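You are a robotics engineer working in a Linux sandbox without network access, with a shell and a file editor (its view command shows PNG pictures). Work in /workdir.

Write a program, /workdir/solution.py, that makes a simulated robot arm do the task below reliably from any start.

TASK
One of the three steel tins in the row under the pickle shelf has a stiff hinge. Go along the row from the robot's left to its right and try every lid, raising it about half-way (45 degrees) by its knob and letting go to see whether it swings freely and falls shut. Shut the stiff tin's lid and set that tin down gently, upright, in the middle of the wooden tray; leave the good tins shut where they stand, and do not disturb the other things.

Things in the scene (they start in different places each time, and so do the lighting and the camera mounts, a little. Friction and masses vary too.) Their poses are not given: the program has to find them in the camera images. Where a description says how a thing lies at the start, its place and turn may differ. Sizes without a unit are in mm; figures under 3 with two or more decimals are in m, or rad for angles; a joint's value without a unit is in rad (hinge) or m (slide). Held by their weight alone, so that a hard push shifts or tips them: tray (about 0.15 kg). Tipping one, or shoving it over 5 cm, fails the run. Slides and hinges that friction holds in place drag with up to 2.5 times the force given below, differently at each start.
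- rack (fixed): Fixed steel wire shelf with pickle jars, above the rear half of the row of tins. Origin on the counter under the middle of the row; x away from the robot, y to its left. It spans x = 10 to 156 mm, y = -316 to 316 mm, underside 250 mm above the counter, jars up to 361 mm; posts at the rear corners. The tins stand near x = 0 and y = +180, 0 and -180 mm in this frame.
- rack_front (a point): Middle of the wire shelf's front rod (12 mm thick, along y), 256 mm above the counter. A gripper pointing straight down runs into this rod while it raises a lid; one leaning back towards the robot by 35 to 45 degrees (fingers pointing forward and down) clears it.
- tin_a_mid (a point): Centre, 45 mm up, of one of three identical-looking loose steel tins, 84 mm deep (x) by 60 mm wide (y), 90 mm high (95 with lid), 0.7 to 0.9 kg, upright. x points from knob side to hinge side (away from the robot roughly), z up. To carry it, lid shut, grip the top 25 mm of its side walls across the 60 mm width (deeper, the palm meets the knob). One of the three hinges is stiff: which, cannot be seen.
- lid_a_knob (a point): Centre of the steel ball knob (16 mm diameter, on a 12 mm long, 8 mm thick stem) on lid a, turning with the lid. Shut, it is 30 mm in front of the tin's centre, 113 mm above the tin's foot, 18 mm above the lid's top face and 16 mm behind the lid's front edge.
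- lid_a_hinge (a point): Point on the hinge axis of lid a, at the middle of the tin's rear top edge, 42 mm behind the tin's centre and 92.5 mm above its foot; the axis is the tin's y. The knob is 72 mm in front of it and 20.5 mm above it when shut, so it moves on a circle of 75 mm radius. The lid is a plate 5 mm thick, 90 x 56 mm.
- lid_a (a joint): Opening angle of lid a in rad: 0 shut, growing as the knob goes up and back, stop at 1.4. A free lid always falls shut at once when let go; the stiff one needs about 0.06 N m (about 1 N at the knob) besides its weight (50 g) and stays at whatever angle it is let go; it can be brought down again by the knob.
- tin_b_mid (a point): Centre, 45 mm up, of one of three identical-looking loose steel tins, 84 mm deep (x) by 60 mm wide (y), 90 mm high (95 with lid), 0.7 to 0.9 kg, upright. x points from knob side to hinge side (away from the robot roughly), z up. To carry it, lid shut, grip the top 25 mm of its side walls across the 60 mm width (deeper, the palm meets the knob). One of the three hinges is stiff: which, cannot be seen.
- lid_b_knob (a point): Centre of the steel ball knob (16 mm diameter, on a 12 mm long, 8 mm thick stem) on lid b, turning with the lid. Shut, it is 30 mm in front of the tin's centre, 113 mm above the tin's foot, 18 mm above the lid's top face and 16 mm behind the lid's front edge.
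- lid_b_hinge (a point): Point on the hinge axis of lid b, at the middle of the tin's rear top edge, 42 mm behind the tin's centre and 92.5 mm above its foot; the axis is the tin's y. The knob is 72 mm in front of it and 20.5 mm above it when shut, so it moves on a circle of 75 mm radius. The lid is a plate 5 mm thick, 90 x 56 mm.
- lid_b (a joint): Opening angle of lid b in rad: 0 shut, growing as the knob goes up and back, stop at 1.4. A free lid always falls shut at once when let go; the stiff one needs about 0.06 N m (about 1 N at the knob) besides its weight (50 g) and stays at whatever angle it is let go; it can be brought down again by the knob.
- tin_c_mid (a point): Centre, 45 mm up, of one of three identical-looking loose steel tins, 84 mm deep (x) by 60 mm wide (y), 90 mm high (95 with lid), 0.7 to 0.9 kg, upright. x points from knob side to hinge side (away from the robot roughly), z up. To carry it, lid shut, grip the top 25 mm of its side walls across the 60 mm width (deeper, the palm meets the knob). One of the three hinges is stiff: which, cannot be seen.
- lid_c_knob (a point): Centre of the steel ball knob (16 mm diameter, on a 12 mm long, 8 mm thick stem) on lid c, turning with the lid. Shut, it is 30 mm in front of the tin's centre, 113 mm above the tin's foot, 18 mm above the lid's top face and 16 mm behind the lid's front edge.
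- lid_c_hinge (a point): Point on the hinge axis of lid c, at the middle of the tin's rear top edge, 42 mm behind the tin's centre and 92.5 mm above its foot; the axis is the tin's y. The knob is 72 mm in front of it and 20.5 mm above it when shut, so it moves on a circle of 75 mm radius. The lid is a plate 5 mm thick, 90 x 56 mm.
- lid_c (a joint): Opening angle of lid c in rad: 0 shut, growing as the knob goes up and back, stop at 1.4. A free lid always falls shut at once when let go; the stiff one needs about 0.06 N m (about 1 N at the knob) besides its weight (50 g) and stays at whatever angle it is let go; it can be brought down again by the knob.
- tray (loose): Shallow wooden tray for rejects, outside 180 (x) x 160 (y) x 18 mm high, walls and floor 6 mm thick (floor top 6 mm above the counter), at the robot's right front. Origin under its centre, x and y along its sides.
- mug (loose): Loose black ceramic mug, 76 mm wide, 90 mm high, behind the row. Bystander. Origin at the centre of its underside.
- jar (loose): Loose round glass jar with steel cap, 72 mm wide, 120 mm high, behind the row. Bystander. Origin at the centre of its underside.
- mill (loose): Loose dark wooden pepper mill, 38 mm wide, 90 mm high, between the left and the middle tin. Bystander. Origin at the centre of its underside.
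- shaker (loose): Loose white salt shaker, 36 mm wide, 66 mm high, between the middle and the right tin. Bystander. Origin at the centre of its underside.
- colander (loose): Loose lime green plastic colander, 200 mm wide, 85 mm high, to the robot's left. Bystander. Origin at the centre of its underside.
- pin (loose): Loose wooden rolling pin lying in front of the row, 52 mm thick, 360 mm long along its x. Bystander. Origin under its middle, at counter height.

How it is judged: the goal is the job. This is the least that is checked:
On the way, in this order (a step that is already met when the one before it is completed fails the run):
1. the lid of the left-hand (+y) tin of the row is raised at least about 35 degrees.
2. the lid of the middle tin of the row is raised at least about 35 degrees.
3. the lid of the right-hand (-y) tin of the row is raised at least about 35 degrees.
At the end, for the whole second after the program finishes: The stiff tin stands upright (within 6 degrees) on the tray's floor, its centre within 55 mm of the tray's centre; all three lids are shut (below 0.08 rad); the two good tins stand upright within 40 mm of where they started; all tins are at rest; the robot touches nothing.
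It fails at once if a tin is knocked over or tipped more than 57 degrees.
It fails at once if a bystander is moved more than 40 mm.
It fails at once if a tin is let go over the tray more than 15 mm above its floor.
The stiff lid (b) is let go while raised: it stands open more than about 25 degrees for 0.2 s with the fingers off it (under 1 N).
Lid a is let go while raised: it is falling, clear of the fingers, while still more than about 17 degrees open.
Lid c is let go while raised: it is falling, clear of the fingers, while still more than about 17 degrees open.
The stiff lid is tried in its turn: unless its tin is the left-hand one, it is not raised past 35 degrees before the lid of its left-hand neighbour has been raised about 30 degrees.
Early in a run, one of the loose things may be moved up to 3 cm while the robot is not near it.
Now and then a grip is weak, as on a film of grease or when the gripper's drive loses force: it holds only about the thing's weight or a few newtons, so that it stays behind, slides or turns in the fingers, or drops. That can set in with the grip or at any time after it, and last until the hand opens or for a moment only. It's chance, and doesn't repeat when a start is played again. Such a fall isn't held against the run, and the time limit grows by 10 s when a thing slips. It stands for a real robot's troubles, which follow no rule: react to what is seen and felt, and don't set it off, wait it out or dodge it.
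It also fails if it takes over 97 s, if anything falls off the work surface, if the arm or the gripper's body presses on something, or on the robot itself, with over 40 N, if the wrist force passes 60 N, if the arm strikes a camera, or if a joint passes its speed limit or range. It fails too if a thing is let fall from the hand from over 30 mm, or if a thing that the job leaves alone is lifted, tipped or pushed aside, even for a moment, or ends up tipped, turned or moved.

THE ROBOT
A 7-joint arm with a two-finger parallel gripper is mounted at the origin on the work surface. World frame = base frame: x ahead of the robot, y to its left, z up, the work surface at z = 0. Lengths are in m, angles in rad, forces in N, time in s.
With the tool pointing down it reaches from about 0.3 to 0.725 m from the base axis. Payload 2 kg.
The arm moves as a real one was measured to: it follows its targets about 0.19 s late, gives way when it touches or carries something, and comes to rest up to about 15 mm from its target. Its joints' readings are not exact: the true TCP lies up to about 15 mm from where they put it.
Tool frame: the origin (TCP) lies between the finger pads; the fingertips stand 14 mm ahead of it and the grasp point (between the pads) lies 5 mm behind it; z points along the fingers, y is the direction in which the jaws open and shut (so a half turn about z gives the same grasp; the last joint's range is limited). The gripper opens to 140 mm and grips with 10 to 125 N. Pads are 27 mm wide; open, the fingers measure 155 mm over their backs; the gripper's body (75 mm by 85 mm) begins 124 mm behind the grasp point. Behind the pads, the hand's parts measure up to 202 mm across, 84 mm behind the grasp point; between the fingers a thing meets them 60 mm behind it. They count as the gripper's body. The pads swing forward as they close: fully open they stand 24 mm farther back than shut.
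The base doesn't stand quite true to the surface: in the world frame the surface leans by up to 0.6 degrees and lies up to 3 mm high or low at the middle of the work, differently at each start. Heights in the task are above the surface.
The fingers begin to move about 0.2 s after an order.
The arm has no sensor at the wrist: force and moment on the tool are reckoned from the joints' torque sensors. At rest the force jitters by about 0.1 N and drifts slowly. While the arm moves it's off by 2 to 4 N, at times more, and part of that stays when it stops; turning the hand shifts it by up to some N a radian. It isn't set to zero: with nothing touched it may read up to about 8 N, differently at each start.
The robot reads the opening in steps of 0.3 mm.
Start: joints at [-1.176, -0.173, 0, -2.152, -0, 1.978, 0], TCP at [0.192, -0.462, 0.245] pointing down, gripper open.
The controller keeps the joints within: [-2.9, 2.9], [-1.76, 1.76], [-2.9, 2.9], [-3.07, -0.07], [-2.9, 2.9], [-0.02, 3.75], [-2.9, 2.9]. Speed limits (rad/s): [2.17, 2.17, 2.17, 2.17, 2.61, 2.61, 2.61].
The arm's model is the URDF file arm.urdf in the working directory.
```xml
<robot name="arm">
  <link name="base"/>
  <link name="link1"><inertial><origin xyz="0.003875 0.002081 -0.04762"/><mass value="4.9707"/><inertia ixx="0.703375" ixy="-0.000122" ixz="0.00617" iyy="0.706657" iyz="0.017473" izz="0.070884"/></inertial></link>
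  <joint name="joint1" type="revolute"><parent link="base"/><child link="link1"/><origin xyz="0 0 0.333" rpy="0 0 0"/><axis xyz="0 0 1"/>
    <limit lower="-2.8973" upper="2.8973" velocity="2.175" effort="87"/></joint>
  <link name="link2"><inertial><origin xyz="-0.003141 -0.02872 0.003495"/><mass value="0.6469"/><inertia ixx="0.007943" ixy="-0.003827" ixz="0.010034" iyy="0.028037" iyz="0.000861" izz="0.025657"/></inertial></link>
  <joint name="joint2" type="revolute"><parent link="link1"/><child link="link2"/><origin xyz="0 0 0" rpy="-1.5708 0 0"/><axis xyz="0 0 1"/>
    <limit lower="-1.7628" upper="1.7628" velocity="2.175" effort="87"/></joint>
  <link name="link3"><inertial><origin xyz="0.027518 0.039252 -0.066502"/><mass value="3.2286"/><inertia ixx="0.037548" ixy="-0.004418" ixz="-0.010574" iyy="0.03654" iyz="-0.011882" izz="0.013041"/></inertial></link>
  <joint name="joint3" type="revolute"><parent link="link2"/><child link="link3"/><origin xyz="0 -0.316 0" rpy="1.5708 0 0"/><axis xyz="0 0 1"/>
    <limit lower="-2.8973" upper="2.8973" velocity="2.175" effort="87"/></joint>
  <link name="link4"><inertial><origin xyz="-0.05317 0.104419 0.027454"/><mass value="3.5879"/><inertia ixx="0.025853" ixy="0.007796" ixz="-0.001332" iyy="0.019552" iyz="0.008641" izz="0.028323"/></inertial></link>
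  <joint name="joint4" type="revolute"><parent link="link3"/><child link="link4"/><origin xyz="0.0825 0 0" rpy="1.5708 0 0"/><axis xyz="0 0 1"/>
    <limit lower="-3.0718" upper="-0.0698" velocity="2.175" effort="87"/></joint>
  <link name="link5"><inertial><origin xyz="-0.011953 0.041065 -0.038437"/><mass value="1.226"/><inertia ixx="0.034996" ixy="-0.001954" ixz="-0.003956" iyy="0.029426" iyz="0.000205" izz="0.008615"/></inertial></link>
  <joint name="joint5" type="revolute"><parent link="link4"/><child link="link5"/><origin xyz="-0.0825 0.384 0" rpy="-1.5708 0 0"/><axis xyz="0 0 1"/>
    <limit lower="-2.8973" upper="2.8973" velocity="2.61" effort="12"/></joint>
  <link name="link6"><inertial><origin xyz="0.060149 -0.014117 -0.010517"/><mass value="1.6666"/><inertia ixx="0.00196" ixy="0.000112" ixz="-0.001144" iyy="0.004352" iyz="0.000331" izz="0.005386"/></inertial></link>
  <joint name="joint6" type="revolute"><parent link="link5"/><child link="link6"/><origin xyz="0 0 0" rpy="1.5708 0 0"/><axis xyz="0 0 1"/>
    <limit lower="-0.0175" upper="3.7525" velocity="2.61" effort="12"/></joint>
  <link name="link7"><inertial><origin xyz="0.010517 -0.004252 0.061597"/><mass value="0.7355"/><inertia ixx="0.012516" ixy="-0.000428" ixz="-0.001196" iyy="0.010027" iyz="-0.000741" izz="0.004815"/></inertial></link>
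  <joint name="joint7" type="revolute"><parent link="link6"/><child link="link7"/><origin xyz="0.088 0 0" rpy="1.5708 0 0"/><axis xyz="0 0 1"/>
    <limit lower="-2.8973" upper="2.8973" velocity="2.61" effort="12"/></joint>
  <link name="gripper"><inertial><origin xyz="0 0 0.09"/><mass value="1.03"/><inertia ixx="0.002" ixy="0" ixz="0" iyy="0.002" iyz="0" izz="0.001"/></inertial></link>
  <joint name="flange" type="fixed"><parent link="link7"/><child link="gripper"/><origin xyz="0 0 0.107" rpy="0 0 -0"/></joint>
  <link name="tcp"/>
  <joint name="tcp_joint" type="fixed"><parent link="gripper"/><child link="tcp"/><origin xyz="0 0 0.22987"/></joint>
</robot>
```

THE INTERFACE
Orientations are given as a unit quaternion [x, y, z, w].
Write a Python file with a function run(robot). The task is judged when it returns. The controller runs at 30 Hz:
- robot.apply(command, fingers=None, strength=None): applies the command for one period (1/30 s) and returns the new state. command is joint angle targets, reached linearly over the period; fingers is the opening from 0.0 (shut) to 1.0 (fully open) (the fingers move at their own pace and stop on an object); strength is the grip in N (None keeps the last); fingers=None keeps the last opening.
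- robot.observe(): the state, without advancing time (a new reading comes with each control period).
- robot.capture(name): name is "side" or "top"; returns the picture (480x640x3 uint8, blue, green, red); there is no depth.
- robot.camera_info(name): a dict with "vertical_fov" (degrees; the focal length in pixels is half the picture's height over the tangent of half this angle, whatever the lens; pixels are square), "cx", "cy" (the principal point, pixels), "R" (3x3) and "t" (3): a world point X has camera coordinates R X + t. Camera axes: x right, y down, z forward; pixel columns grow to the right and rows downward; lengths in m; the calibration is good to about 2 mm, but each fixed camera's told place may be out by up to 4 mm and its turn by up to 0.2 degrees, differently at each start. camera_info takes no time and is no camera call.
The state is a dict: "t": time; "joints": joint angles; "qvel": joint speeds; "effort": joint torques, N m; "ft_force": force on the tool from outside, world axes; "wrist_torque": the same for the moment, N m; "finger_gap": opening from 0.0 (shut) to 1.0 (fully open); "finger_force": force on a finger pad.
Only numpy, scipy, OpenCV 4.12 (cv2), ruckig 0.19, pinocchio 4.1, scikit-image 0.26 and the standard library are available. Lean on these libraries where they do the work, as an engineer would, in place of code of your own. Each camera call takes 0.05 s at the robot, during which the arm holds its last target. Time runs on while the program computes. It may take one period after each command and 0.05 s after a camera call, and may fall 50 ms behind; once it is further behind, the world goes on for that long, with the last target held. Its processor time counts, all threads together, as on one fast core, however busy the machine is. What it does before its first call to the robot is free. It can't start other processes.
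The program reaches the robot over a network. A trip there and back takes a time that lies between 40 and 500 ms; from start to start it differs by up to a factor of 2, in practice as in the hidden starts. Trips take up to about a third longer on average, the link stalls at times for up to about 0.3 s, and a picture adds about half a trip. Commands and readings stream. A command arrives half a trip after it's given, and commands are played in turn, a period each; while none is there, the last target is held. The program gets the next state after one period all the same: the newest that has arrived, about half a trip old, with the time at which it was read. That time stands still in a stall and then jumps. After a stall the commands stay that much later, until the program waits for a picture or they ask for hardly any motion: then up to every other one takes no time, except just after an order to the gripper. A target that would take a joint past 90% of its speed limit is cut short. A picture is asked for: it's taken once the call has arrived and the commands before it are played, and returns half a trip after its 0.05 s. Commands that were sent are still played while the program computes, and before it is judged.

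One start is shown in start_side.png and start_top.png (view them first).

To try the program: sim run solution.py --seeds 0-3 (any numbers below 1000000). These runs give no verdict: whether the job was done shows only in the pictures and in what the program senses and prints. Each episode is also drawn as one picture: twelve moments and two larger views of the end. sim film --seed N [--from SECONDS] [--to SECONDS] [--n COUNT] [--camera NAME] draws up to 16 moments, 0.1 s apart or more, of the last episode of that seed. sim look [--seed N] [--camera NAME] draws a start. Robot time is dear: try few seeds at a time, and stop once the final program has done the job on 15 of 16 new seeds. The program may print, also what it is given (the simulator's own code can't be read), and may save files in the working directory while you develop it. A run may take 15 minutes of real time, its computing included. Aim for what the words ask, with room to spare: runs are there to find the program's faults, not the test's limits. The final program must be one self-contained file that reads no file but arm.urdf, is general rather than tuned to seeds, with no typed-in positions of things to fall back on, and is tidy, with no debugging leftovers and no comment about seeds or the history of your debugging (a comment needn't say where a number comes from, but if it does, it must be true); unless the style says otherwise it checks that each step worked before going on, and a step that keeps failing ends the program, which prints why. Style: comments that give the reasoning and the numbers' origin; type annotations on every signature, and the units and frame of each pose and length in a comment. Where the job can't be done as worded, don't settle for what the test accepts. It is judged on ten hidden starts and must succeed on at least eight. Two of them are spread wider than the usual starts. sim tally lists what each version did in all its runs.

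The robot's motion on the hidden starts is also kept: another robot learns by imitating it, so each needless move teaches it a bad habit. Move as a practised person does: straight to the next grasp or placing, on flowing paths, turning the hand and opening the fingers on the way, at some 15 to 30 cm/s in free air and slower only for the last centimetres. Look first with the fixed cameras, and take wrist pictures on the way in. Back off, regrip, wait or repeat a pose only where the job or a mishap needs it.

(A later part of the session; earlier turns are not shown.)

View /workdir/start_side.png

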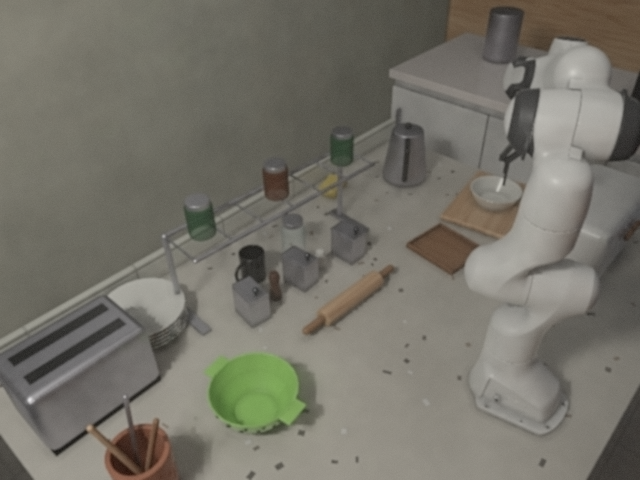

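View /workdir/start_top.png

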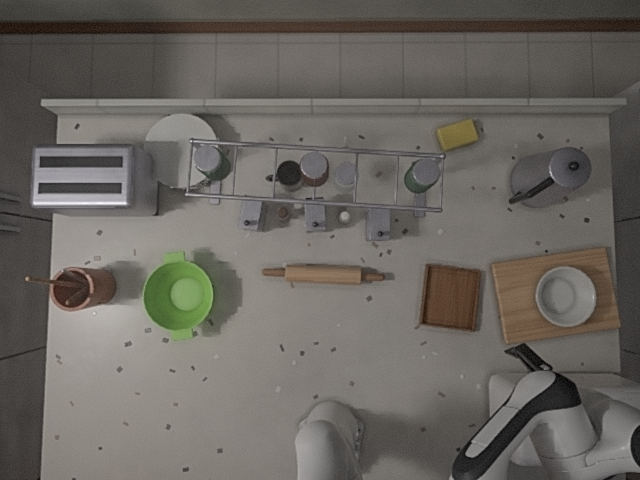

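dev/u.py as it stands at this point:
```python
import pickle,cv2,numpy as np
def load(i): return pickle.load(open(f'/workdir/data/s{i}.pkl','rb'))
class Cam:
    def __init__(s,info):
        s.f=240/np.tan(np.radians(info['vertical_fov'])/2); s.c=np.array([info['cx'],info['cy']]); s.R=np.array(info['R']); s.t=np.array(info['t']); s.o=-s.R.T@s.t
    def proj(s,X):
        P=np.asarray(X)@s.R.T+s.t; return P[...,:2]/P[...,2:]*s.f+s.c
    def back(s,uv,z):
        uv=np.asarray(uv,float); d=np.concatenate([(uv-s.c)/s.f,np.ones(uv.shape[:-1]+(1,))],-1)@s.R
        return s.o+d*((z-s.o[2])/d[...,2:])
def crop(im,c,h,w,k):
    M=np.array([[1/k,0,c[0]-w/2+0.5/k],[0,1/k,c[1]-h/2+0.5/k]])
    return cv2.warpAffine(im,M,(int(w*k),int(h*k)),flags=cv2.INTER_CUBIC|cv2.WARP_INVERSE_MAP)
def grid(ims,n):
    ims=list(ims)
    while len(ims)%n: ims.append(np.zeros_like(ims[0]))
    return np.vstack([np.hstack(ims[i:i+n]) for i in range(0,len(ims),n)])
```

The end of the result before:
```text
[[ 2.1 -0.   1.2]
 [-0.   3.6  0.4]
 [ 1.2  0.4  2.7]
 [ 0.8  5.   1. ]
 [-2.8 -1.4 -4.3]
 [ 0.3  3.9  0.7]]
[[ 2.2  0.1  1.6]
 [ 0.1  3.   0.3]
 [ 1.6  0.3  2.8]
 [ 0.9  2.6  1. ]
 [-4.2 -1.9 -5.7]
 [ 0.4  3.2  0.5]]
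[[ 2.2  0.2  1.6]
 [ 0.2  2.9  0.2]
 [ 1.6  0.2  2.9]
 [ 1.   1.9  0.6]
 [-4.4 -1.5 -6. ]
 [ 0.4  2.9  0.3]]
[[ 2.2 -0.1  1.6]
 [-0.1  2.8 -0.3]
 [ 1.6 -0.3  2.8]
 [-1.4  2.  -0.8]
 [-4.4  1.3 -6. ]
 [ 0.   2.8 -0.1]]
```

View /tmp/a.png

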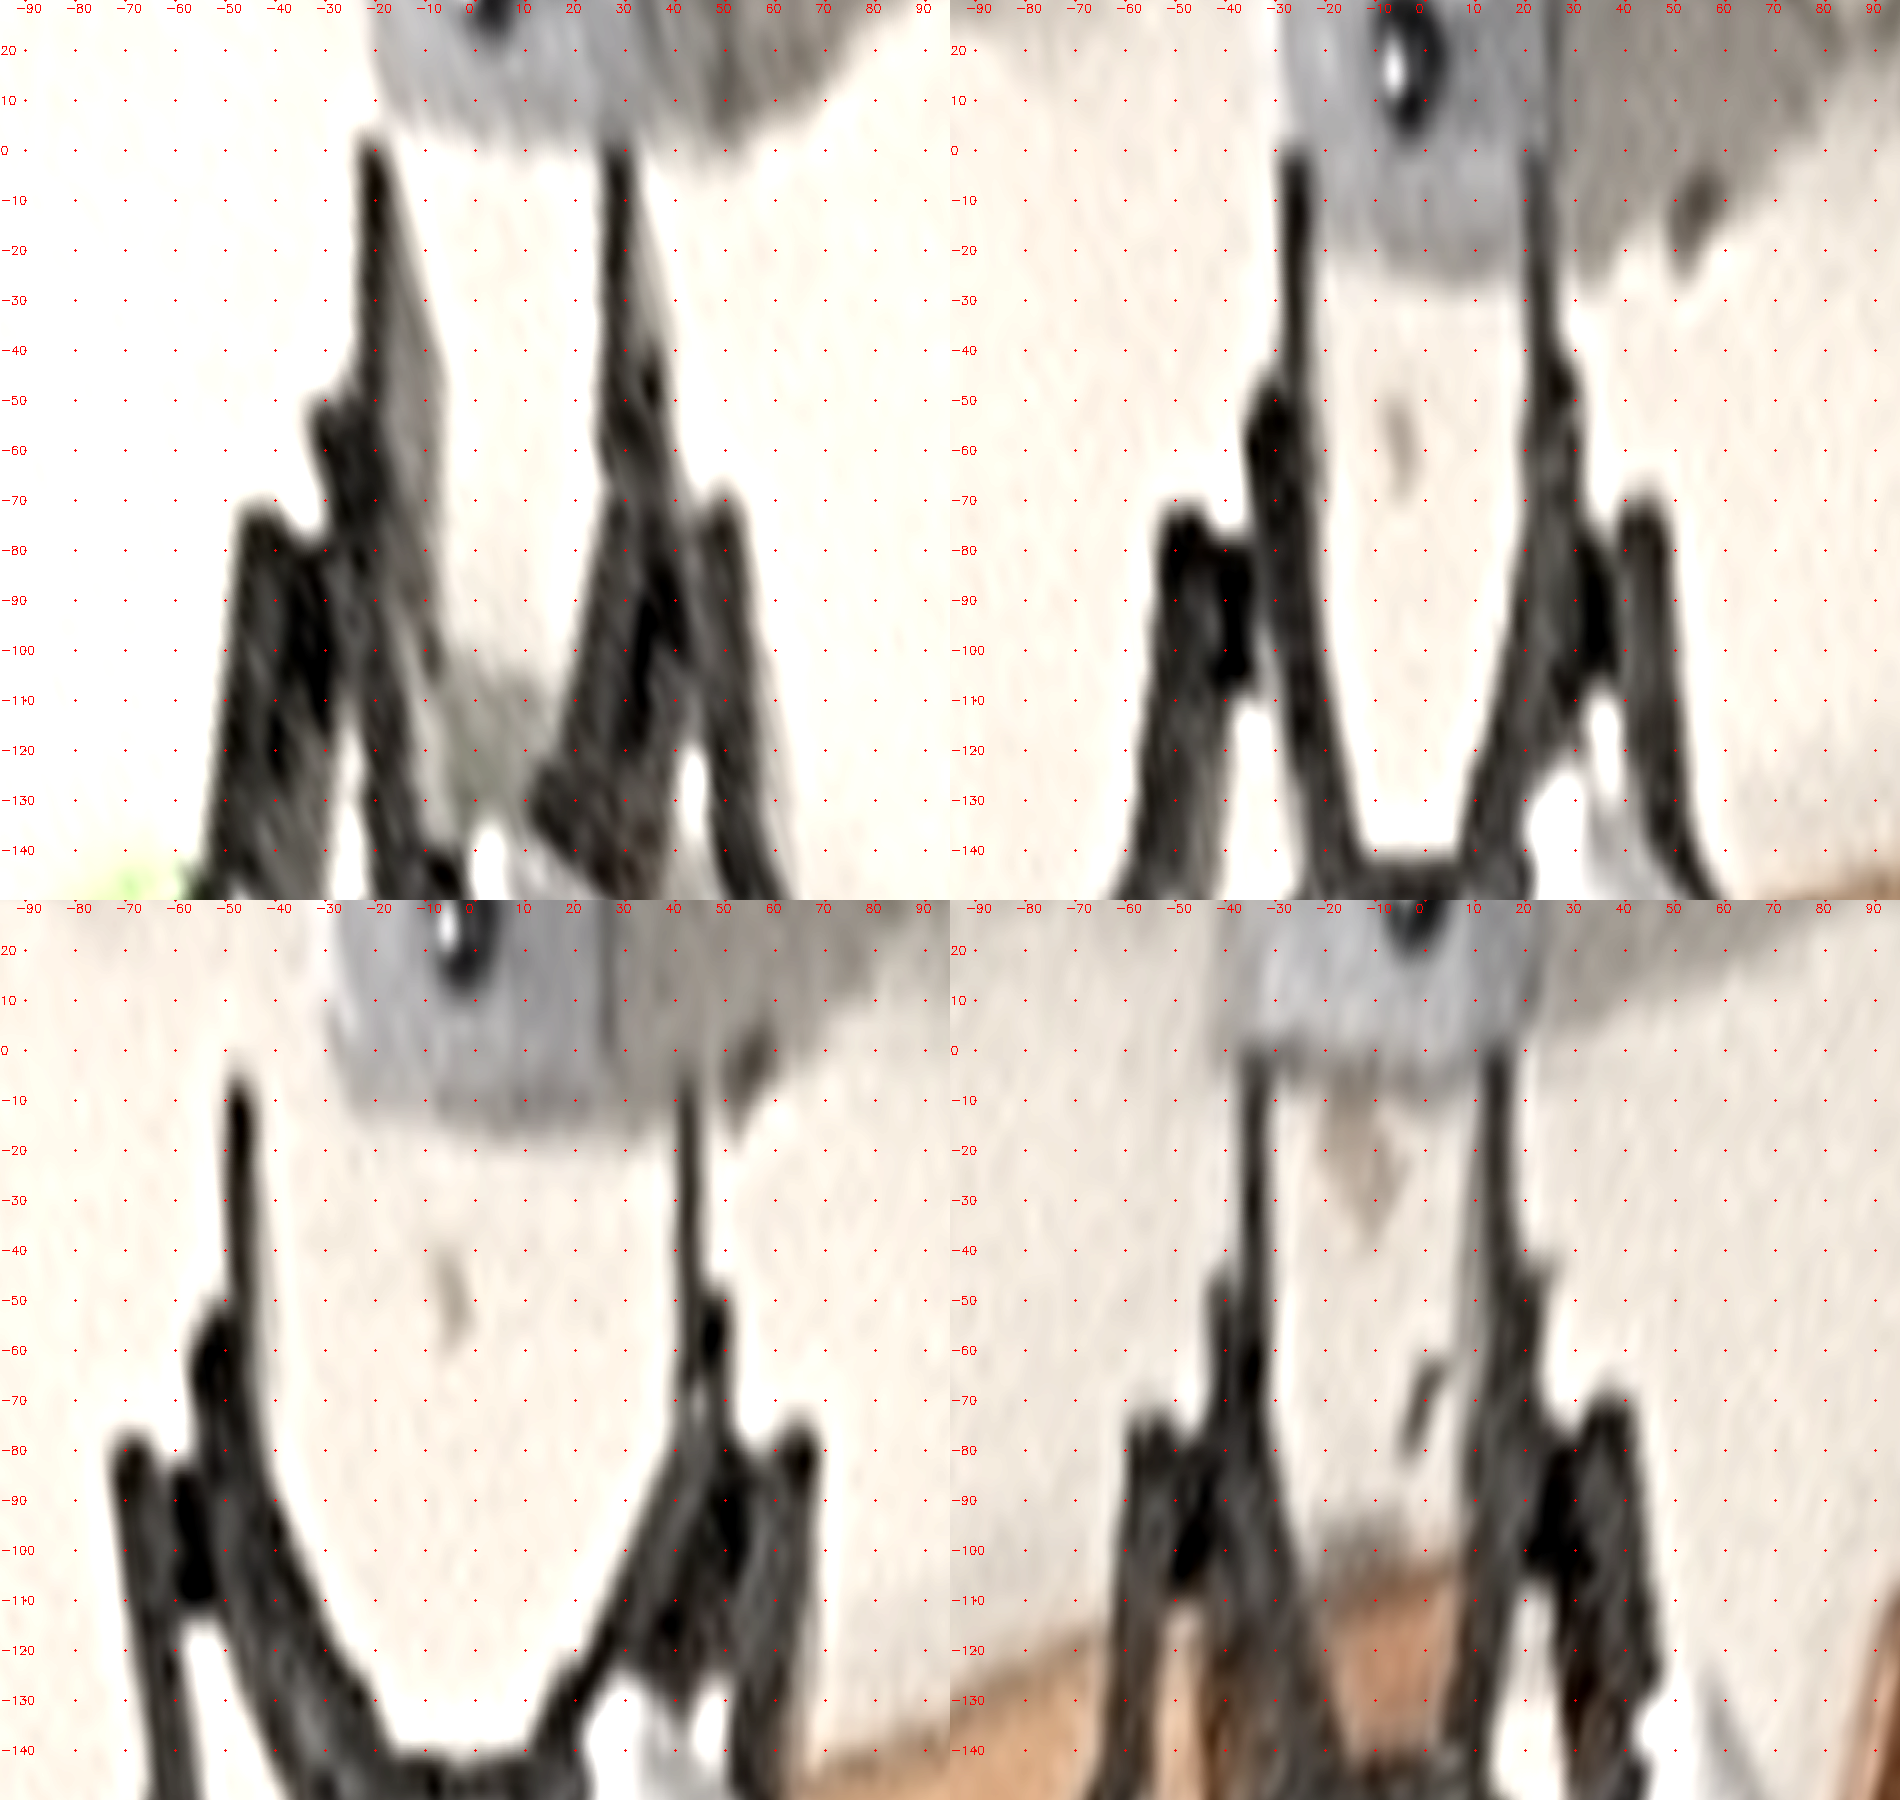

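```bash
cd /workdir; cat > dev/p1.py <<'E'
import sys; sys.path.insert(0,'dev')
from u import *
import time,itertools
np.set_printoptions(precision=2,suppress=True,linewidth=200)
def samp(im,uv):
    uv=uv.astype(np.float32); sh=uv.shape[:-1]; uv=uv.reshape(-1,sh[-1],2)
    out=np.concatenate([cv2.remap(im,uv[i:i+30000],None,cv2.INTER_LINEAR,borderMode=cv2.BORDER_REPLICATE) for i in range(0,len(uv),30000)])
    return out.reshape(sh+im.shape[2:])
def place(P,knob,yaw):
    c,s=np.cos(yaw),np.sin(yaw); x=P[...,0]+.03; y=P[...,1]
    e=(...,)+(None,)*(P.ndim-1)
    X=knob[...,0][e]+c[e]*x-s[e]*y; Y=knob[...,1][e]+s[e]*x+c[e]*y
    return np.stack([X,Y,np.broadcast_to(P[...,2],X.shape)],-1)
TOP=np.array([[[-44,29,93],[15,29,93]],[[-44,-29,93],[15,-29,93]],[[-46,-26,94],[-46,26,94]]])*1e-3
SIDE=np.array([[[-44,29,93],[42,29,93]],[[-44,-28,95],[42,-28,95]],[[-46,-27,94],[-46,27,94]],[[44,-27,95],[44,27,95]],
 [[-40,30,0],[40,30,0]],[[-42,-28,0],[-42,28,0]],[[42,30,5],[42,30,85]],[[-42,30,5],[-42,30,85]],[[-42,-30,5],[-42,-30,85]]])*1e-3
def grads(im,s):
    L=cv2.GaussianBlur(np.log(im.astype(np.float32)+10),(0,0),s)
    g=L.mean(2); ch=cv2.GaussianBlur(L[...,0]-L[...,2],(0,0),1.0)*2.5
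    return np.dstack([cv2.Sobel(a,-1,*d)/8 for a in (g,ch) for d in ((1,0),(0,1))])
def escore(G,cam,E,knob,yaw,shift=np.zeros((1,2))):
    uv=cam.proj(place(E,knob,yaw)); d=uv[...,1,:]-uv[...,0,:]; ln=np.linalg.norm(d,axis=-1); n=np.stack([d[...,1],-d[...,0]],-1)/ln[...,None]
    pts=uv[...,:1,:]+d[...,None,:]*np.linspace(0,1,14)[:,None]
    g=samp(G,pts[...,None,:,:,:]+shift[:,None,None,:]).mean(-2)
    g=(g.reshape(g.shape[:-1]+(2,2))*n[...,None,:,None,:]).sum(-1)
    return np.sqrt(np.linalg.norm(g,axis=-1))
if __name__=='__main__':
  T=[];S=[]
  for i in range(18):
    d=load(i); ct=Cam(d['top_info']); cs=Cam(d['side_info']); im=d['top'][0]
    L=np.log(im.astype(np.float32).mean(2)+10)
    dog=cv2.GaussianBlur(L,(0,0),4)-cv2.GaussianBlur(L,(0,0),1.8)
    mx=(dog==cv2.dilate(dog,np.ones((7,7))))&(dog>0.1)
    v,u=np.nonzero(mx); P=ct.back(np.c_[u,v],0.113); sc=dog[v,u]
    ok=(P[:,0]>0.3)&(P[:,0]<0.8)&(abs(P[:,1])<0.5); P=P[ok];sc=sc[ok]
    Ll=np.log(cv2.GaussianBlur(im.astype(np.float32),(0,0),1)+10); ch=Ll[...,0]-Ll[...,2]; ch-=np.median(ch[150:350,150:500])
    a=np.linspace(0,2*np.pi,16,endpoint=False); 
    ring=lambda r:ct.proj(P[:,None]+np.c_[np.cos(a),np.sin(a),0*a]*r)
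    Lb=Ll.mean(2)
    con=np.percentile(samp(Lb,ring(.0135)),20,axis=1)-np.percentile(samp(Lb,ring(.004)),60,axis=1)
    lid=np.array([[x,y,95] for x in (-36,-15,0,12) for y in (-16,0,16) if (x,y)!=(-36,0)])*1e-3
    blue=np.percentile(samp(ch,ct.proj(place(lid,P,np.zeros(len(P))))),30,axis=1)
    s=np.clip(con/.25,0,1)*np.clip(blue/0.05,0,1)
    o=np.argsort(-s)[:5]
    print(i,len(P),' | '.join('%.2f,%.2f c%.2f b%.3f'%(*P[j,:2],con[j],blue[j]) for j in o))
    K=P[o[:3]];K=K[np.argsort(-K[:,1])]
    yaws=np.radians(np.arange(-25,25.1,0.5)); out=[]
    for k in K:
      for f in range(2):
        Gt=grads(d['top'][f],0.6);Gs=grads(d['side'][f],0.8)
        sh=np.array(list(itertools.product(np.arange(-1,1.1,.5),repeat=2)))
        st=escore(Gt,ct,TOP,k,yaws,sh).max(1).sum(-1)
        sh=np.array(list(itertools.product(np.arange(-4,4.1,1),repeat=2)))
        ss=escore(Gs,cs,SIDE,k,yaws,sh).sum(-1)
        out+=[np.degrees(yaws[st.argmax()]),np.degrees(yaws[ss.max(1).argmax()])]
      out.append(sh[ss.max(0).argmax()])
    print('     ',*out)
E
python dev/p1.py
```

```text
0 101 0.56,0.06 c0.49 b0.086 | 0.59,0.24 c0.55 b0.087 | 0.55,-0.13 c0.50 b0.086 | 0.66,-0.26 c0.18 b0.085 | 0.64,0.32 c0.13 b0.024
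      -12.5 -14.0 -12.5 -13.5 [2. 2.] -4.5 -1.0 -4.5 -1.0 [2. 2.] -10.5 -9.5 -11.0 -10.0 [2. 2.]
1 124 0.53,0.29 c0.61 b0.097 | 0.56,-0.07 c0.34 b0.095 | 0.55,0.11 c0.58 b0.097 | 0.69,0.49 c0.33 b0.050 | 0.70,-0.18 c0.20 b0.089
      3.0000000000000004 5.0 3.0000000000000004 5.0 [ 2. -2.] 4.5 5.0 4.5 5.0 [ 2. -1.] 6.000000000000001 8.0 6.000000000000001 8.0 [ 1. -1.]
2 102 0.70,0.48 c0.38 b0.053 | 0.56,0.23 c0.52 b0.074 | 0.54,0.06 c0.64 b0.071 | 0.53,-0.12 c0.47 b0.076 | 0.78,0.39 c0.13 b0.055
      13.0 -2.5 13.0 -4.0 [ 4. -2.] -0.5 -1.5000000000000002 -0.5 -1.5000000000000002 [-2.  0.] -10.5 -10.5 -10.5 -10.5 [-2.  1.]
3 119 0.44,0.09 c0.50 b0.057 | 0.44,-0.08 c0.62 b0.066 | 0.43,0.27 c0.51 b0.065 | 0.54,-0.18 c0.22 b0.050 | 0.53,0.40 c0.17 b0.062
      7.0 8.0 6.5 7.499999999999999 [1. 0.] 6.000000000000001 -0.5 6.000000000000001 -0.5 [-2.  1.] -1.0 -3.0000000000000004 -0.5 -4.0 [-1.  0.]
4 107 0.58,0.07 c0.43 b0.096 | 0.59,0.25 c0.56 b0.089 | 0.56,-0.11 c0.54 b0.098 | 0.69,0.48 c0.43 b0.043 | 0.68,0.35 c0.29 b0.043
      -11.0 -9.0 -11.0 -9.0 [-1.  1.] -3.0000000000000004 -5.5 -3.0000000000000004 -5.5 [-2.  1.] -1.5000000000000002 -3.0000000000000004 -1.5000000000000002 -3.0000000000000004 [-2.  1.]
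5 125 0.80,0.44 c0.36 b0.052 | 0.71,0.34 c0.29 b0.053 | 0.56,0.10 c0.37 b0.087 | 0.57,0.28 c0.50 b0.086 | 0.56,-0.08 c0.49 b0.089
      -24.5 0.5 -17.5 0.5 [ 2. -4.] 13.0 1.5000000000000002 14.0 1.5000000000000002 [-3. -1.] -6.000000000000001 -10.5 -6.000000000000001 -10.5 [-2.  1.]
6 99 0.57,0.23 c0.46 b0.062 | 0.56,0.05 c0.49 b0.064 | 0.54,-0.12 c0.51 b0.067 | 0.66,-0.25 c0.11 b0.056 | 0.67,-0.27 c0.10 b0.057
      3.5 4.5 3.5 5.0 [-1. -1.] -3.5 -5.0 -3.5 -5.0 [-1. -1.] 2.5 7.499999999999999 2.5 7.499999999999999 [ 0. -1.]
7 105 0.56,0.10 c0.49 b0.067 | 0.56,0.28 c0.62 b0.070 | 0.54,-0.08 c0.43 b0.065 | 0.70,0.41 c0.21 b0.054 | 0.75,0.36 c0.26 b0.033
      -1.5000000000000002 -2.5 -1.5000000000000002 -2.5 [-2.  0.] -2.5 -6.000000000000001 -2.5 -5.5 [-3.  0.] 5.0 3.0000000000000004 5.5 2.5 [-3.  0.]
8 102 0.55,-0.08 c0.72 b0.114 | 0.54,0.10 c0.45 b0.114 | 0.54,0.28 c0.77 b0.112 | 0.68,-0.19 c0.23 b0.112 | 0.71,0.34 c0.21 b0.065
      1.5000000000000002 3.0000000000000004 1.5000000000000002 3.0000000000000004 [2. 0.] 4.0 4.0 4.0 4.0 [2. 0.] 0.0 0.5 -0.5 0.5 [1. 0.]
9 114 0.74,-0.27 c0.25 b0.067 | 0.77,0.41 c0.34 b0.062 | 0.69,0.48 c0.29 b0.050 | 0.58,-0.13 c0.53 b0.091 | 0.57,0.05 c0.56 b0.093
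      24.000000000000004 0.5 25.0 0.5 [ 4. -3.] -25.0 -25.0 -25.0 -25.0 [4. 4.] 21.0 -0.5 22.0 -0.5 [ 0. -2.]
10 104 0.59,0.22 c0.37 b0.108 | 0.58,0.05 c0.40 b0.111 | 0.57,-0.13 c0.40 b0.117 | 0.70,0.34 c0.22 b0.063 | 0.69,0.48 c0.21 b0.053
      3.0000000000000004 2.0 3.0000000000000004 2.0 [-1.  3.] 1.0 0.5 1.0 1.0 [-1.  2.] -6.000000000000001 -6.5 -1.5000000000000002 -6.5 [-2.  2.]
11 103 0.76,0.40 c0.30 b0.058 | 0.51,-0.11 c0.51 b0.080 | 0.53,0.07 c0.54 b0.077 | 0.53,0.26 c0.67 b0.081 | 0.68,0.48 c0.28 b0.049
      25.0 -25.0 24.5 -25.0 [ 2. -4.] -0.5 2.0 -0.5 2.0 [-4.  0.] -7.499999999999999 -8.5 -7.499999999999999 -8.5 [-3.  0.]
12 119 0.77,0.45 c0.26 b0.059 | 0.52,-0.07 c0.57 b0.081 | 0.54,0.11 c0.52 b0.081 | 0.54,0.29 c0.65 b0.078 | 0.73,0.38 c0.17 b0.062
      19.5 -25.0 19.5 -25.0 [ 3. -3.] -4.0 -2.5 -3.5 -2.5 [-3.  1.] -0.5 -1.0 -0.5 -1.0 [-1. -3.]
13 103 0.80,0.44 c0.27 b0.058 | 0.56,-0.08 c0.42 b0.074 | 0.58,0.29 c0.53 b0.074 | 0.58,0.10 c0.46 b0.072 | 0.72,0.34 c0.15 b0.048
      16.0 3.0000000000000004 16.0 3.0000000000000004 [ 4. -3.] -9.0 0.0 -9.0 0.0 [ 4. -3.] -2.0 -6.5 -2.0 -6.000000000000001 [1. 3.]
14 110 0.68,0.49 c0.39 b0.057 | 0.75,0.42 c0.42 b0.060 | 0.58,-0.11 c0.60 b0.094 | 0.57,0.06 c0.50 b0.095 | 0.56,0.24 c0.85 b0.094
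      1.0 25.0 -5.5 25.0 [-1. -1.] -25.0 -25.0 -25.0 -25.0 [ 1. -4.] -1.0 2.5 -1.0 3.0000000000000004 [ 0. -2.]
15 99 0.56,0.11 c0.62 b0.073 | 0.54,-0.08 c0.50 b0.070 | 0.58,0.27 c0.64 b0.076 | 0.67,0.42 c0.25 b0.050 | 0.72,0.41 c0.24 b0.073
      0.0 1.5000000000000002 0.0 1.5000000000000002 [2. 1.] -6.5 -10.0 -6.5 -10.0 [0. 3.] 1.0 2.0 1.0 3.0000000000000004 [0. 2.]
16 133 0.69,0.38 c0.29 b0.073 | 0.54,-0.12 c0.53 b0.082 | 0.54,0.06 c0.53 b0.082 | 0.56,0.23 c0.71 b0.086 | 0.77,0.41 c0.32 b0.036
      1.0 -21.5 0.5 -21.0 [ 3. -4.] 2.5 5.0 4.0 5.0 [-4. -1.] 0.5 2.5 0.0 2.5 [-2. -4.]
17 118 0.55,-0.13 c0.28 b0.075 | 0.57,0.22 c0.37 b0.078 | 0.57,0.04 c0.32 b0.076 | 0.78,0.39 c0.16 b0.053 | 0.71,0.40 c0.14 b0.056
      -0.5 -1.0 -0.5 -1.0 [ 0. -3.] -7.499999999999999 -9.0 -7.499999999999999 -8.5 [-1. -3.] -1.5000000000000002 0.0 -0.5 0.5 [-2. -2.]
```

```bash
cd /workdir; cat > dev/p2.py <<'E'
from p1 import *
def knobs(d):
    ct=Cam(d['top_info']); im=d['top'][0]
    L=np.log(im.astype(np.float32).mean(2)+10)
    dog=cv2.GaussianBlur(L,(0,0),4)-cv2.GaussianBlur(L,(0,0),1.8)
    mx=(dog==cv2.dilate(dog,np.ones((7,7))))&(dog>0.1)
    v,u=np.nonzero(mx); P=ct.back(np.c_[u,v],0.113)
    ok=(P[:,0]>0.3)&(P[:,0]<0.65)&(abs(P[:,1])<0.4); P=P[ok]
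    Ll=np.log(cv2.GaussianBlur(im.astype(np.float32),(0,0),1)+10); ch=Ll[...,0]-Ll[...,2]; ch-=np.median(ch[150:350,150:500])
    a=np.linspace(0,2*np.pi,16,endpoint=False); 
    ring=lambda r,P:ct.proj(P[:,None]+np.c_[np.cos(a),np.sin(a),0*a]*r)
    Lb=Ll.mean(2)
    con=np.percentile(samp(Lb,ring(.0135,P)),20,axis=1)-np.percentile(samp(Lb,ring(.004,P)),60,axis=1)
    lid=np.array([[x,y,95] for x in (-36,-15,0,12) for y in (-16,0,16) if (x,y)!=(-36,0)])*1e-3
    blue=np.percentile(samp(ch,ct.proj(place(lid,P,np.zeros(len(P))))),30,axis=1)
    K=P[np.argsort(-con.clip(0)*blue)[:3]];K=K[np.argsort(-K[:,1])]
    out=[]
    for k in K:
        g=np.arange(-5,5.1,.25)*1e-3; C=k+np.array([[x,y,0] for x in g for y in g])
        L0=cv2.GaussianBlur(L,(0,0),0.5)
        s=np.sqrt(np.clip(samp(L0,ring(.0105,C))-samp(L0,ring(.0055,C)),0,None)).mean(1); out.append(C[s.argmax()])
    return out
if __name__=='__main__':
  T=[];S=[];E=[]
  for i in range(18):
    d=load(i); ct=Cam(d['top_info']); cs=Cam(d['side_info'])
    yaws=np.radians(np.arange(-25,25.1,0.5))
    Gt=grads(d['top'][0],0.8);Gs=grads(d['side'][0],0.8)
    for k in knobs(d):
        sh=np.array(list(itertools.product(np.arange(-.5,.6,.5),repeat=2)))
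        st=escore(Gt,ct,TOP,k,yaws,sh).max(1).sum(-1)
        sh=np.array(list(itertools.product(np.arange(-4,4.1,.5),repeat=2)))
        ss=escore(Gs,cs,SIDE,k,yaws,sh).sum(-1)
        a,b=yaws[st.argmax()],yaws[ss.max(1).argmax()]; s0=sh[ss.max(0).argmax()]
        print(i,np.degrees([a,b,yaws[(st+ss.max(1)).argmax()]]),s0); E.append(np.degrees(a-b))
        if abs(E[-1])>2.4:
          for cam,im,Ed,L,h in ((ct,d['top'][0],TOP,T,0),(cs,d['side'][0],SIDE,S,-0.05)):
            c=cam.proj(k+[0.03,0,h]); c=np.round(c); o=cv2.convertScaleAbs(crop(im,c,56,48,7),alpha=1.5)
            for y,col in ((a,(0,0,255)),(b,(0,255,0))):
              for e in (cam.proj(place(Ed,k,np.array(y)))+(s0 if h else 0)-c+[24,28])*7-.5:
                for p in np.linspace(e[0],e[1],5): cv2.circle(o,tuple(np.round(p).astype(int)),1,col,-1)
            L.append(o)
  print(np.mean(E),np.std(E))
  cv2.imwrite('/tmp/a.png',np.vstack([grid(T[:12],6),grid(S[:12],6)]))
E
python dev/p2.py
```

View /tmp/a.png

```text
0 [-13.  -13.5 -13.5] [2.5 1.5]
0 [-6. -1. -4.] [2.5 1.5]
0 [-10.  -8.  -9.] [2.5 1.5]
1 [4.5 4.  4. ] [ 2.5 -1.5]
1 [5.5 4.5 5. ] [ 2.  -0.5]
1 [5.5 6.5 6. ] [ 1.5 -0.5]
2 [-4.5 -2.5 -3. ] [-1.  -0.5]
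2 [-10.5 -10.5 -10.5] [-1.5  0.5]
2 [ -9. -11.  -9.] [-2.5  1. ]
3 [7.5 6.  6.5] [0. 1.]
3 [4.5 0.5 2.5] [-0.5  0.5]
3 [-2.  -3.5 -3. ] [-0.5  0.5]
4 [-11.  -10.5 -11. ] [-1.  1.]
4 [-7.5 -7.5 -7.5] [-1.5  1. ]
4 [-3.5 -2.5 -3. ] [-1.5  0.5]
5 [-7.  -4.5 -6. ] [ 1. -1.]
5 [-10.  -11.  -10.5] [-1.  1.]
5 [5. 5. 5.] [-1.  1.]
6 [3.  5.5 2.5] [-0.5 -1.5]
6 [-3.5 -4.  -4. ] [-1.  -1.5]
6 [5. 6. 6.] [-1. -1.]
7 [-2.5 -2.  -2. ] [-1.5 -1. ]
7 [-7. -6. -6.] [-2.  -0.5]
7 [2.5 2.  2. ] [-2.  0.]
8 [-0.5  3.   2. ] [ 2.5 -0.5]
8 [1.  1.5 1. ] [ 2.  -0.5]
8 [0.  1.  0.5] [ 1.5 -0.5]
9 [ 9.5 25.  16. ] [ 2. -1.]
9 [-1.5 -3.  -1.5] [-0.5  4. ]
9 [ 7.5 12.   9.5] [-1.  4.]
10 [1.  2.5 1.5] [-0.5  2. ]
10 [1.  0.5 0.5] [-0.5  2. ]
10 [-5.5 -5.5 -5.5] [-0.5  1.5]
11 [-5. -5. -5.] [-2.  -0.5]
11 [-2.5 -2.  -2.5] [-2.5  0. ]
11 [-8. -8. -8.] [-2.5 -0.5]
12 [-9.  -8.5 -8.5] [-0.5 -1. ]
12 [-5. -2. -3.] [-2.   0.5]
12 [-1.  -1.5 -1.5] [-1. -3.]
13 [-8.5 -2.  -9. ] [ 4.  -2.5]
13 [2.  4.5 3. ] [0.5 2. ]
13 [-2.  -4.  -2.5] [1.5 2. ]
14 [6.5 6.  6. ] [ 1. -2.]
14 [7.5 8.5 8. ] [-1.  -0.5]
14 [-2.  3.  0.] [ 0.5 -2.5]
15 [1. 0. 1.] [1.5 1.5]
15 [-6. -9. -8.] [0. 2.]
15 [1.  0.  0.5] [0.5 2.5]
16 [4.5 5.5 5. ] [-1. -3.]
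16 [2.5 6.  5.5] [-3.  -1.5]
16 [-1.   2.5  2. ] [-1. -4.]
17 [0.5 1.5 1.5] [ 0.5 -4. ]
17 [-10. -10. -10.] [-0.5 -3. ]
17 [0. 1. 1.] [-1.  -2.5]
-0.9537037037037038 2.8354053184008654
```

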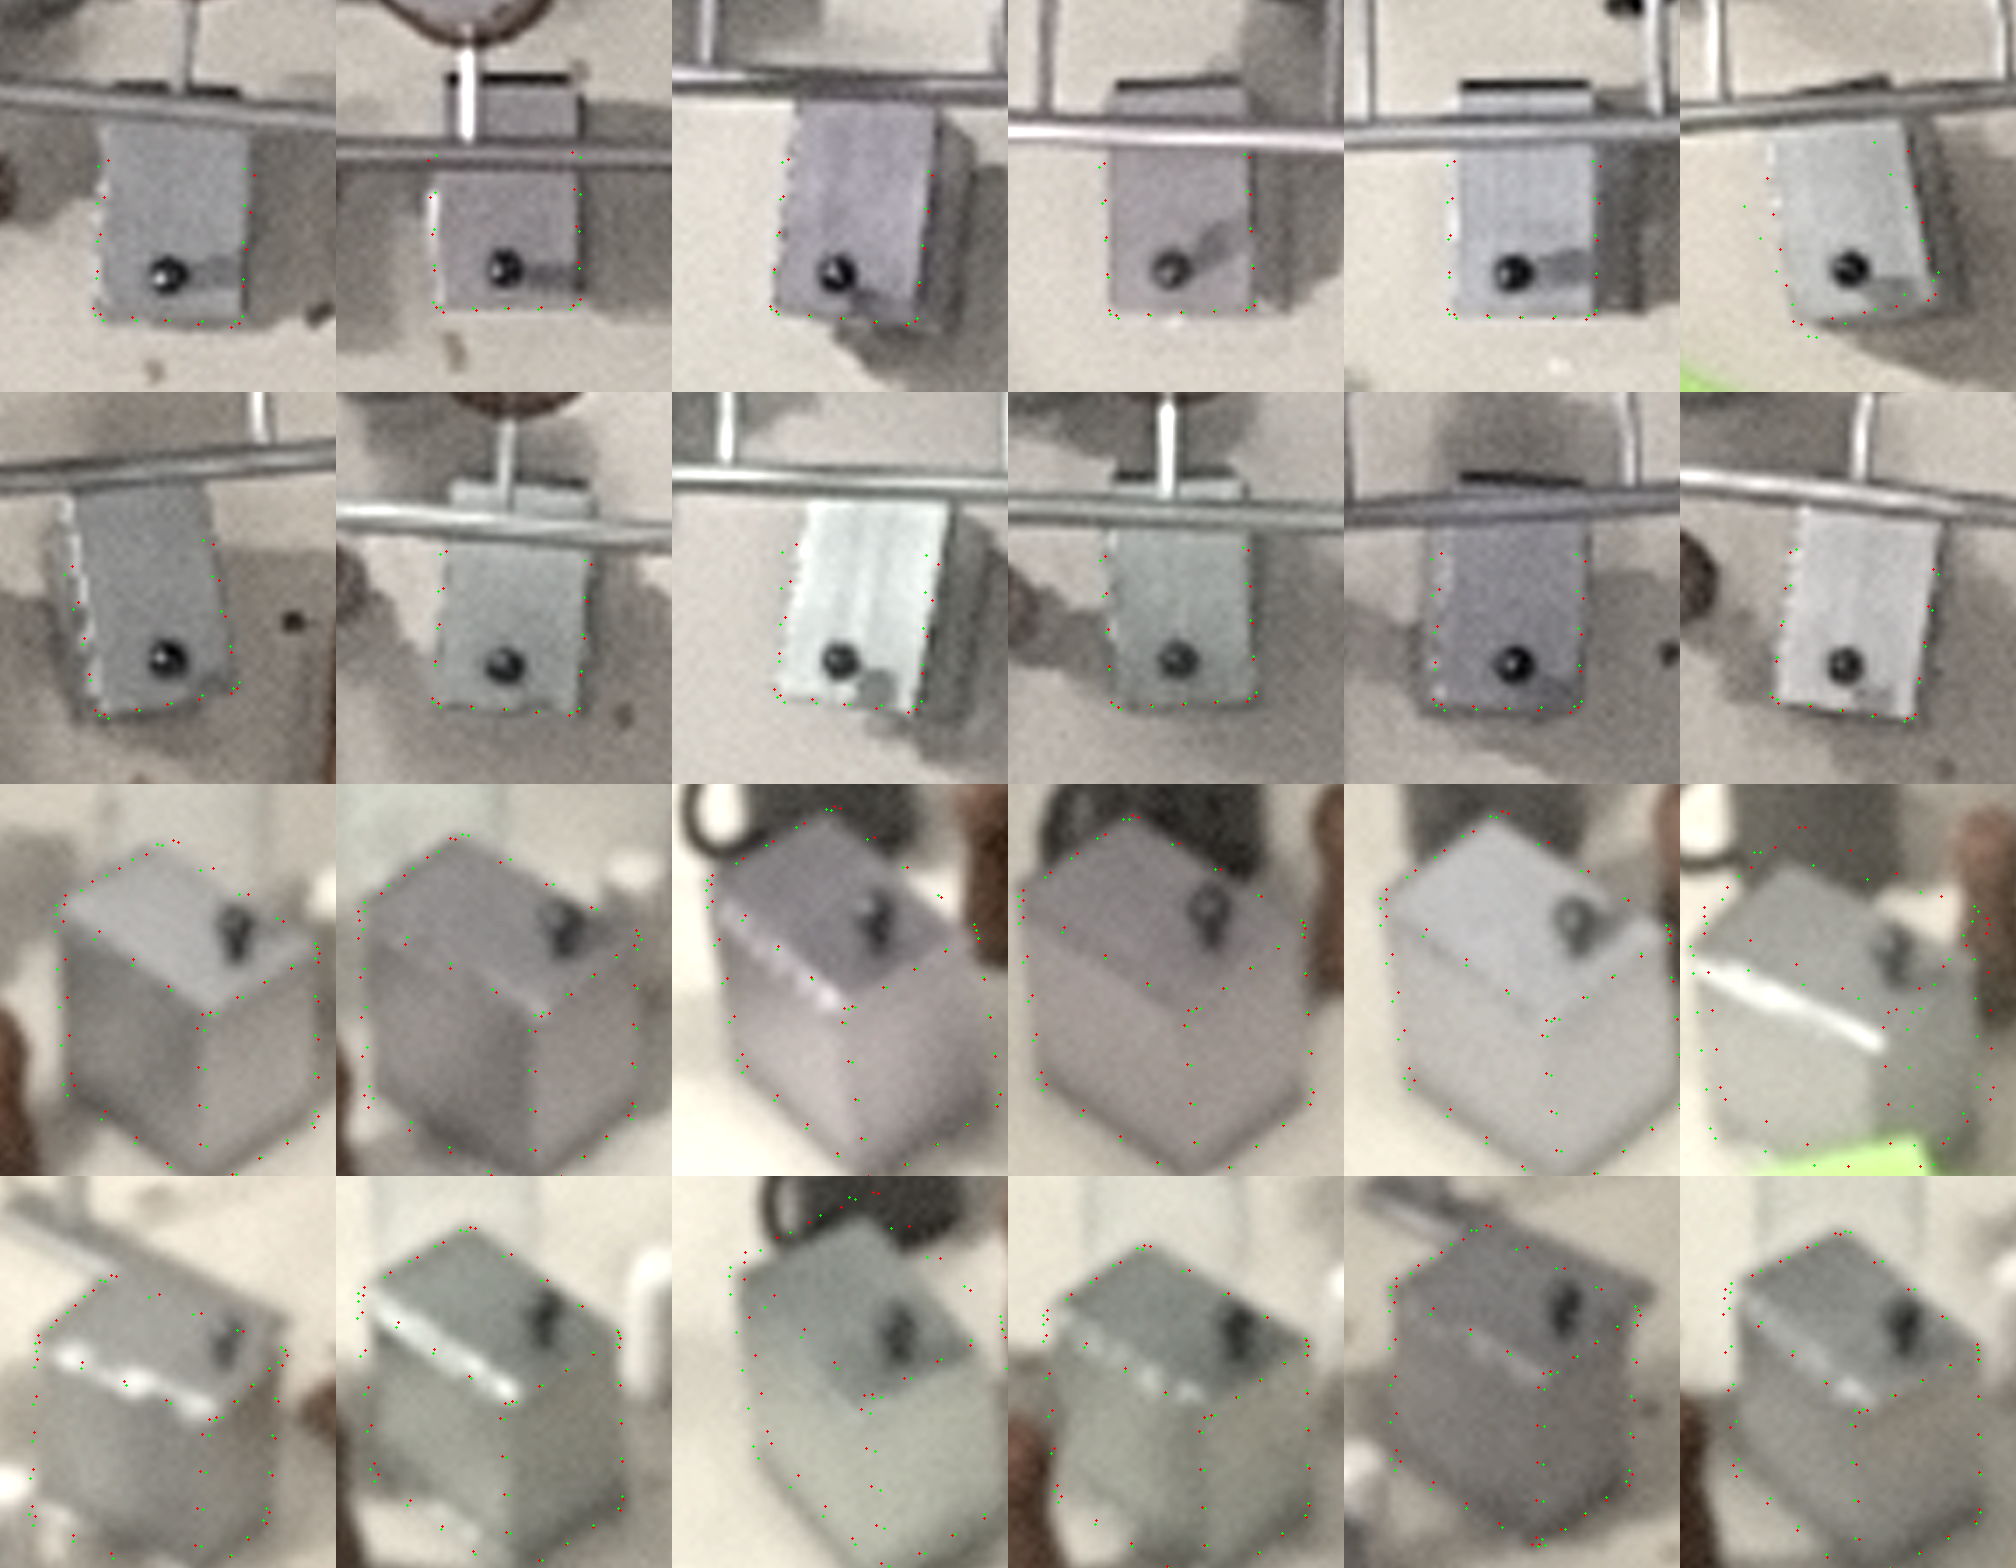

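```bash
cd /workdir; cat > dev/p3.py <<'E'
from p2 import *
import collections
R=collections.defaultdict(list)
for i in range(18):
    d=load(i); ct=Cam(d['top_info']); cs=Cam(d['side_info'])
    yaws=np.radians(np.arange(-25,25.1,0.5))
    Gs=grads(d['side'][0],0.8); K=knobs(d)
    sh=np.array(list(itertools.product(np.arange(-5,5.1,.5),repeat=2)))
    SS=[escore(Gs,cs,SIDE,k,yaws,sh).sum(-1) for k in K]
    common=sh[sum(s.max(0) for s in SS).argmax()]
    for k,ss in zip(K,SS):
        ss=ss-0.02*((sh-common)**2).sum(1); R['side'].append(yaws[ss.max(1).argmax()])
        for sig in (0.6,1.0):
          Gt=grads(d['top'][0],sig)
          for xe in (15,28,40):
            offs=np.arange(23,36.1,1)
            E=np.array([[[-43,s*o,93],[xe,s*o,93]] for s in (1,-1) for o in offs]+[[[-17-o,-25,94],[-17-o,25,94]] for o in offs])*1e-3
            e=escore(Gt,ct,E,k,yaws)[:,0].reshape(len(yaws),3,-1)
            for pw in (0.25,0.5):
              for wf in (0,0.5,1):
                R[sig,xe,'en',pw,wf].append(yaws[(((e**4).mean(-1)**pw)@[1,1,wf]).argmax()])
            for wf in (0,0.5,1):
                R[sig,xe,'mx',wf].append(yaws[(e[...,4:9].max(-1)@[1,1,wf]).argmax()])
for k in R:
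    e=np.degrees(np.array(R[k])-R['side']); print(k,'%.2f %.2f'%(e.mean(),e.std()),np.sort(abs(e))[-4:])
E
python dev/p3.py
```

```text
side 0.00 0.00 [0. 0. 0. 0.]
(0.6, 15, 'en', 0.25, 0) -1.56 3.10 [ 6.5  7.   8.  15. ]
(0.6, 15, 'en', 0.25, 0.5) -1.66 3.02 [ 6.5  6.5  8.  15.5]
(0.6, 15, 'en', 0.25, 1) -1.79 3.15 [ 6.   6.5  7.5 17. ]
(0.6, 15, 'en', 0.5, 0) -1.52 3.07 [ 6.5  7.5  7.5 14.5]
(0.6, 15, 'en', 0.5, 0.5) -1.52 3.00 [ 6.5  6.5  6.5 15.5]
(0.6, 15, 'en', 0.5, 1) -1.59 2.99 [ 6.   6.5  6.5 15.5]
(0.6, 15, 'mx', 0) -1.42 3.05 [ 5.5  6.5 10.  14.5]
(0.6, 15, 'mx', 0.5) -1.44 3.02 [ 5.5  5.5 10.  15. ]
(0.6, 15, 'mx', 1) -1.47 2.93 [ 5.5  5.5  7.5 16. ]
(0.6, 28, 'en', 0.25, 0) -1.38 3.08 [ 5.5  6.5  7.5 15.5]
(0.6, 28, 'en', 0.25, 0.5) -1.49 3.03 [ 5.5  6.5  7.  16. ]
(0.6, 28, 'en', 0.25, 1) -1.52 3.08 [ 5.   6.5  6.5 17. ]
(0.6, 28, 'en', 0.5, 0) -1.32 3.00 [ 5.5  5.5  6.5 15. ]
(0.6, 28, 'en', 0.5, 0.5) -1.34 3.03 [ 5.5  5.5  6.5 16. ]
(0.6, 28, 'en', 0.5, 1) -1.42 2.95 [ 5.   5.5  6.5 16. ]
(0.6, 28, 'mx', 0) -1.34 2.95 [ 5.5  5.5  7.  15. ]
(0.6, 28, 'mx', 0.5) -1.43 2.95 [ 5.5  5.5  7.  15.5]
(0.6, 28, 'mx', 1) -1.42 3.02 [ 5.   5.5  5.5 17. ]
(0.6, 40, 'en', 0.25, 0) -1.39 3.11 [ 5.5  5.5  6.  16. ]
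(0.6, 40, 'en', 0.25, 0.5) -1.39 3.16 [ 5.   5.5  5.5 17.5]
(0.6, 40, 'en', 0.25, 1) -1.45 3.09 [ 5.   5.   6.  17.5]
(0.6, 40, 'en', 0.5, 0) -1.33 3.10 [ 5.5  5.5  6.  16. ]
(0.6, 40, 'en', 0.5, 0.5) -1.35 3.04 [ 4.5  5.5  5.5 16.5]
(0.6, 40, 'en', 0.5, 1) -1.42 3.11 [ 4.5  5.   5.5 17.5]
(0.6, 40, 'mx', 0) -1.31 2.88 [ 5.   5.   6.5 15.5]
(0.6, 40, 'mx', 0.5) -1.31 2.90 [ 5.   5.   6.5 15.5]
(0.6, 40, 'mx', 1) -1.40 3.02 [ 5.   5.   5.5 17.5]
(1.0, 15, 'en', 0.25, 0) -1.04 3.16 [ 5.5  7.   7.5 14.5]
(1.0, 15, 'en', 0.25, 0.5) -1.22 3.14 [ 6.   6.5  7.5 15.5]
(1.0, 15, 'en', 0.25, 1) -1.33 3.04 [ 6.   6.5  6.5 16. ]
(1.0, 15, 'en', 0.5, 0) -0.94 3.16 [ 5.   6.5  7.  14.5]
(1.0, 15, 'en', 0.5, 0.5) -1.13 2.96 [ 5.5  6.   6.5 15. ]
(1.0, 15, 'en', 0.5, 1) -1.21 2.96 [ 5.5  6.5  6.5 15.5]
(1.0, 15, 'mx', 0) -1.19 2.99 [ 5.   6.  10.  14.5]
(1.0, 15, 'mx', 0.5) -1.33 2.82 [ 5.   6.   7.5 15. ]
(1.0, 15, 'mx', 1) -1.34 2.88 [ 5.5  6.   7.5 15.5]
(1.0, 28, 'en', 0.25, 0) -0.91 3.19 [ 6.   6.5  7.  15. ]
(1.0, 28, 'en', 0.25, 0.5) -1.18 3.04 [ 5.5  6.5  6.5 16. ]
(1.0, 28, 'en', 0.25, 1) -1.22 3.01 [ 5.   6.5  6.5 16. ]
(1.0, 28, 'en', 0.5, 0) -0.89 3.13 [ 5.5  6.   6.5 15. ]
(1.0, 28, 'en', 0.5, 0.5) -1.09 2.99 [ 5.5  5.5  6.5 15.5]
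(1.0, 28, 'en', 0.5, 1) -1.12 3.00 [ 5.   5.5  6.5 16. ]
(1.0, 28, 'mx', 0) -1.12 3.15 [ 5.5  7.   8.  15.5]
(1.0, 28, 'mx', 0.5) -1.08 3.02 [ 5.   5.5  7.  15.5]
(1.0, 28, 'mx', 1) -1.18 3.06 [ 5.   5.5  7.  16. ]
(1.0, 40, 'en', 0.25, 0) -0.94 3.28 [ 5.5  6.   7.5 15.5]
(1.0, 40, 'en', 0.25, 0.5) -1.20 3.03 [ 5.   5.5  5.5 16. ]
(1.0, 40, 'en', 0.25, 1) -1.21 3.09 [ 5.  5.  6. 17.]
(1.0, 40, 'en', 0.5, 0) -0.91 3.27 [ 5.   6.   7.5 15.5]
(1.0, 40, 'en', 0.5, 0.5) -1.21 3.02 [ 4.5  5.5  5.5 16. ]
(1.0, 40, 'en', 0.5, 1) -1.20 2.99 [ 4.5  5.   5.5 16.5]
(1.0, 40, 'mx', 0) -1.06 3.16 [ 5.5  6.5  8.5 15.5]
(1.0, 40, 'mx', 0.5) -1.04 3.06 [ 5.   5.5  8.5 15.5]
(1.0, 40, 'mx', 1) -1.14 3.26 [ 5.   5.5  8.  17.5]
```

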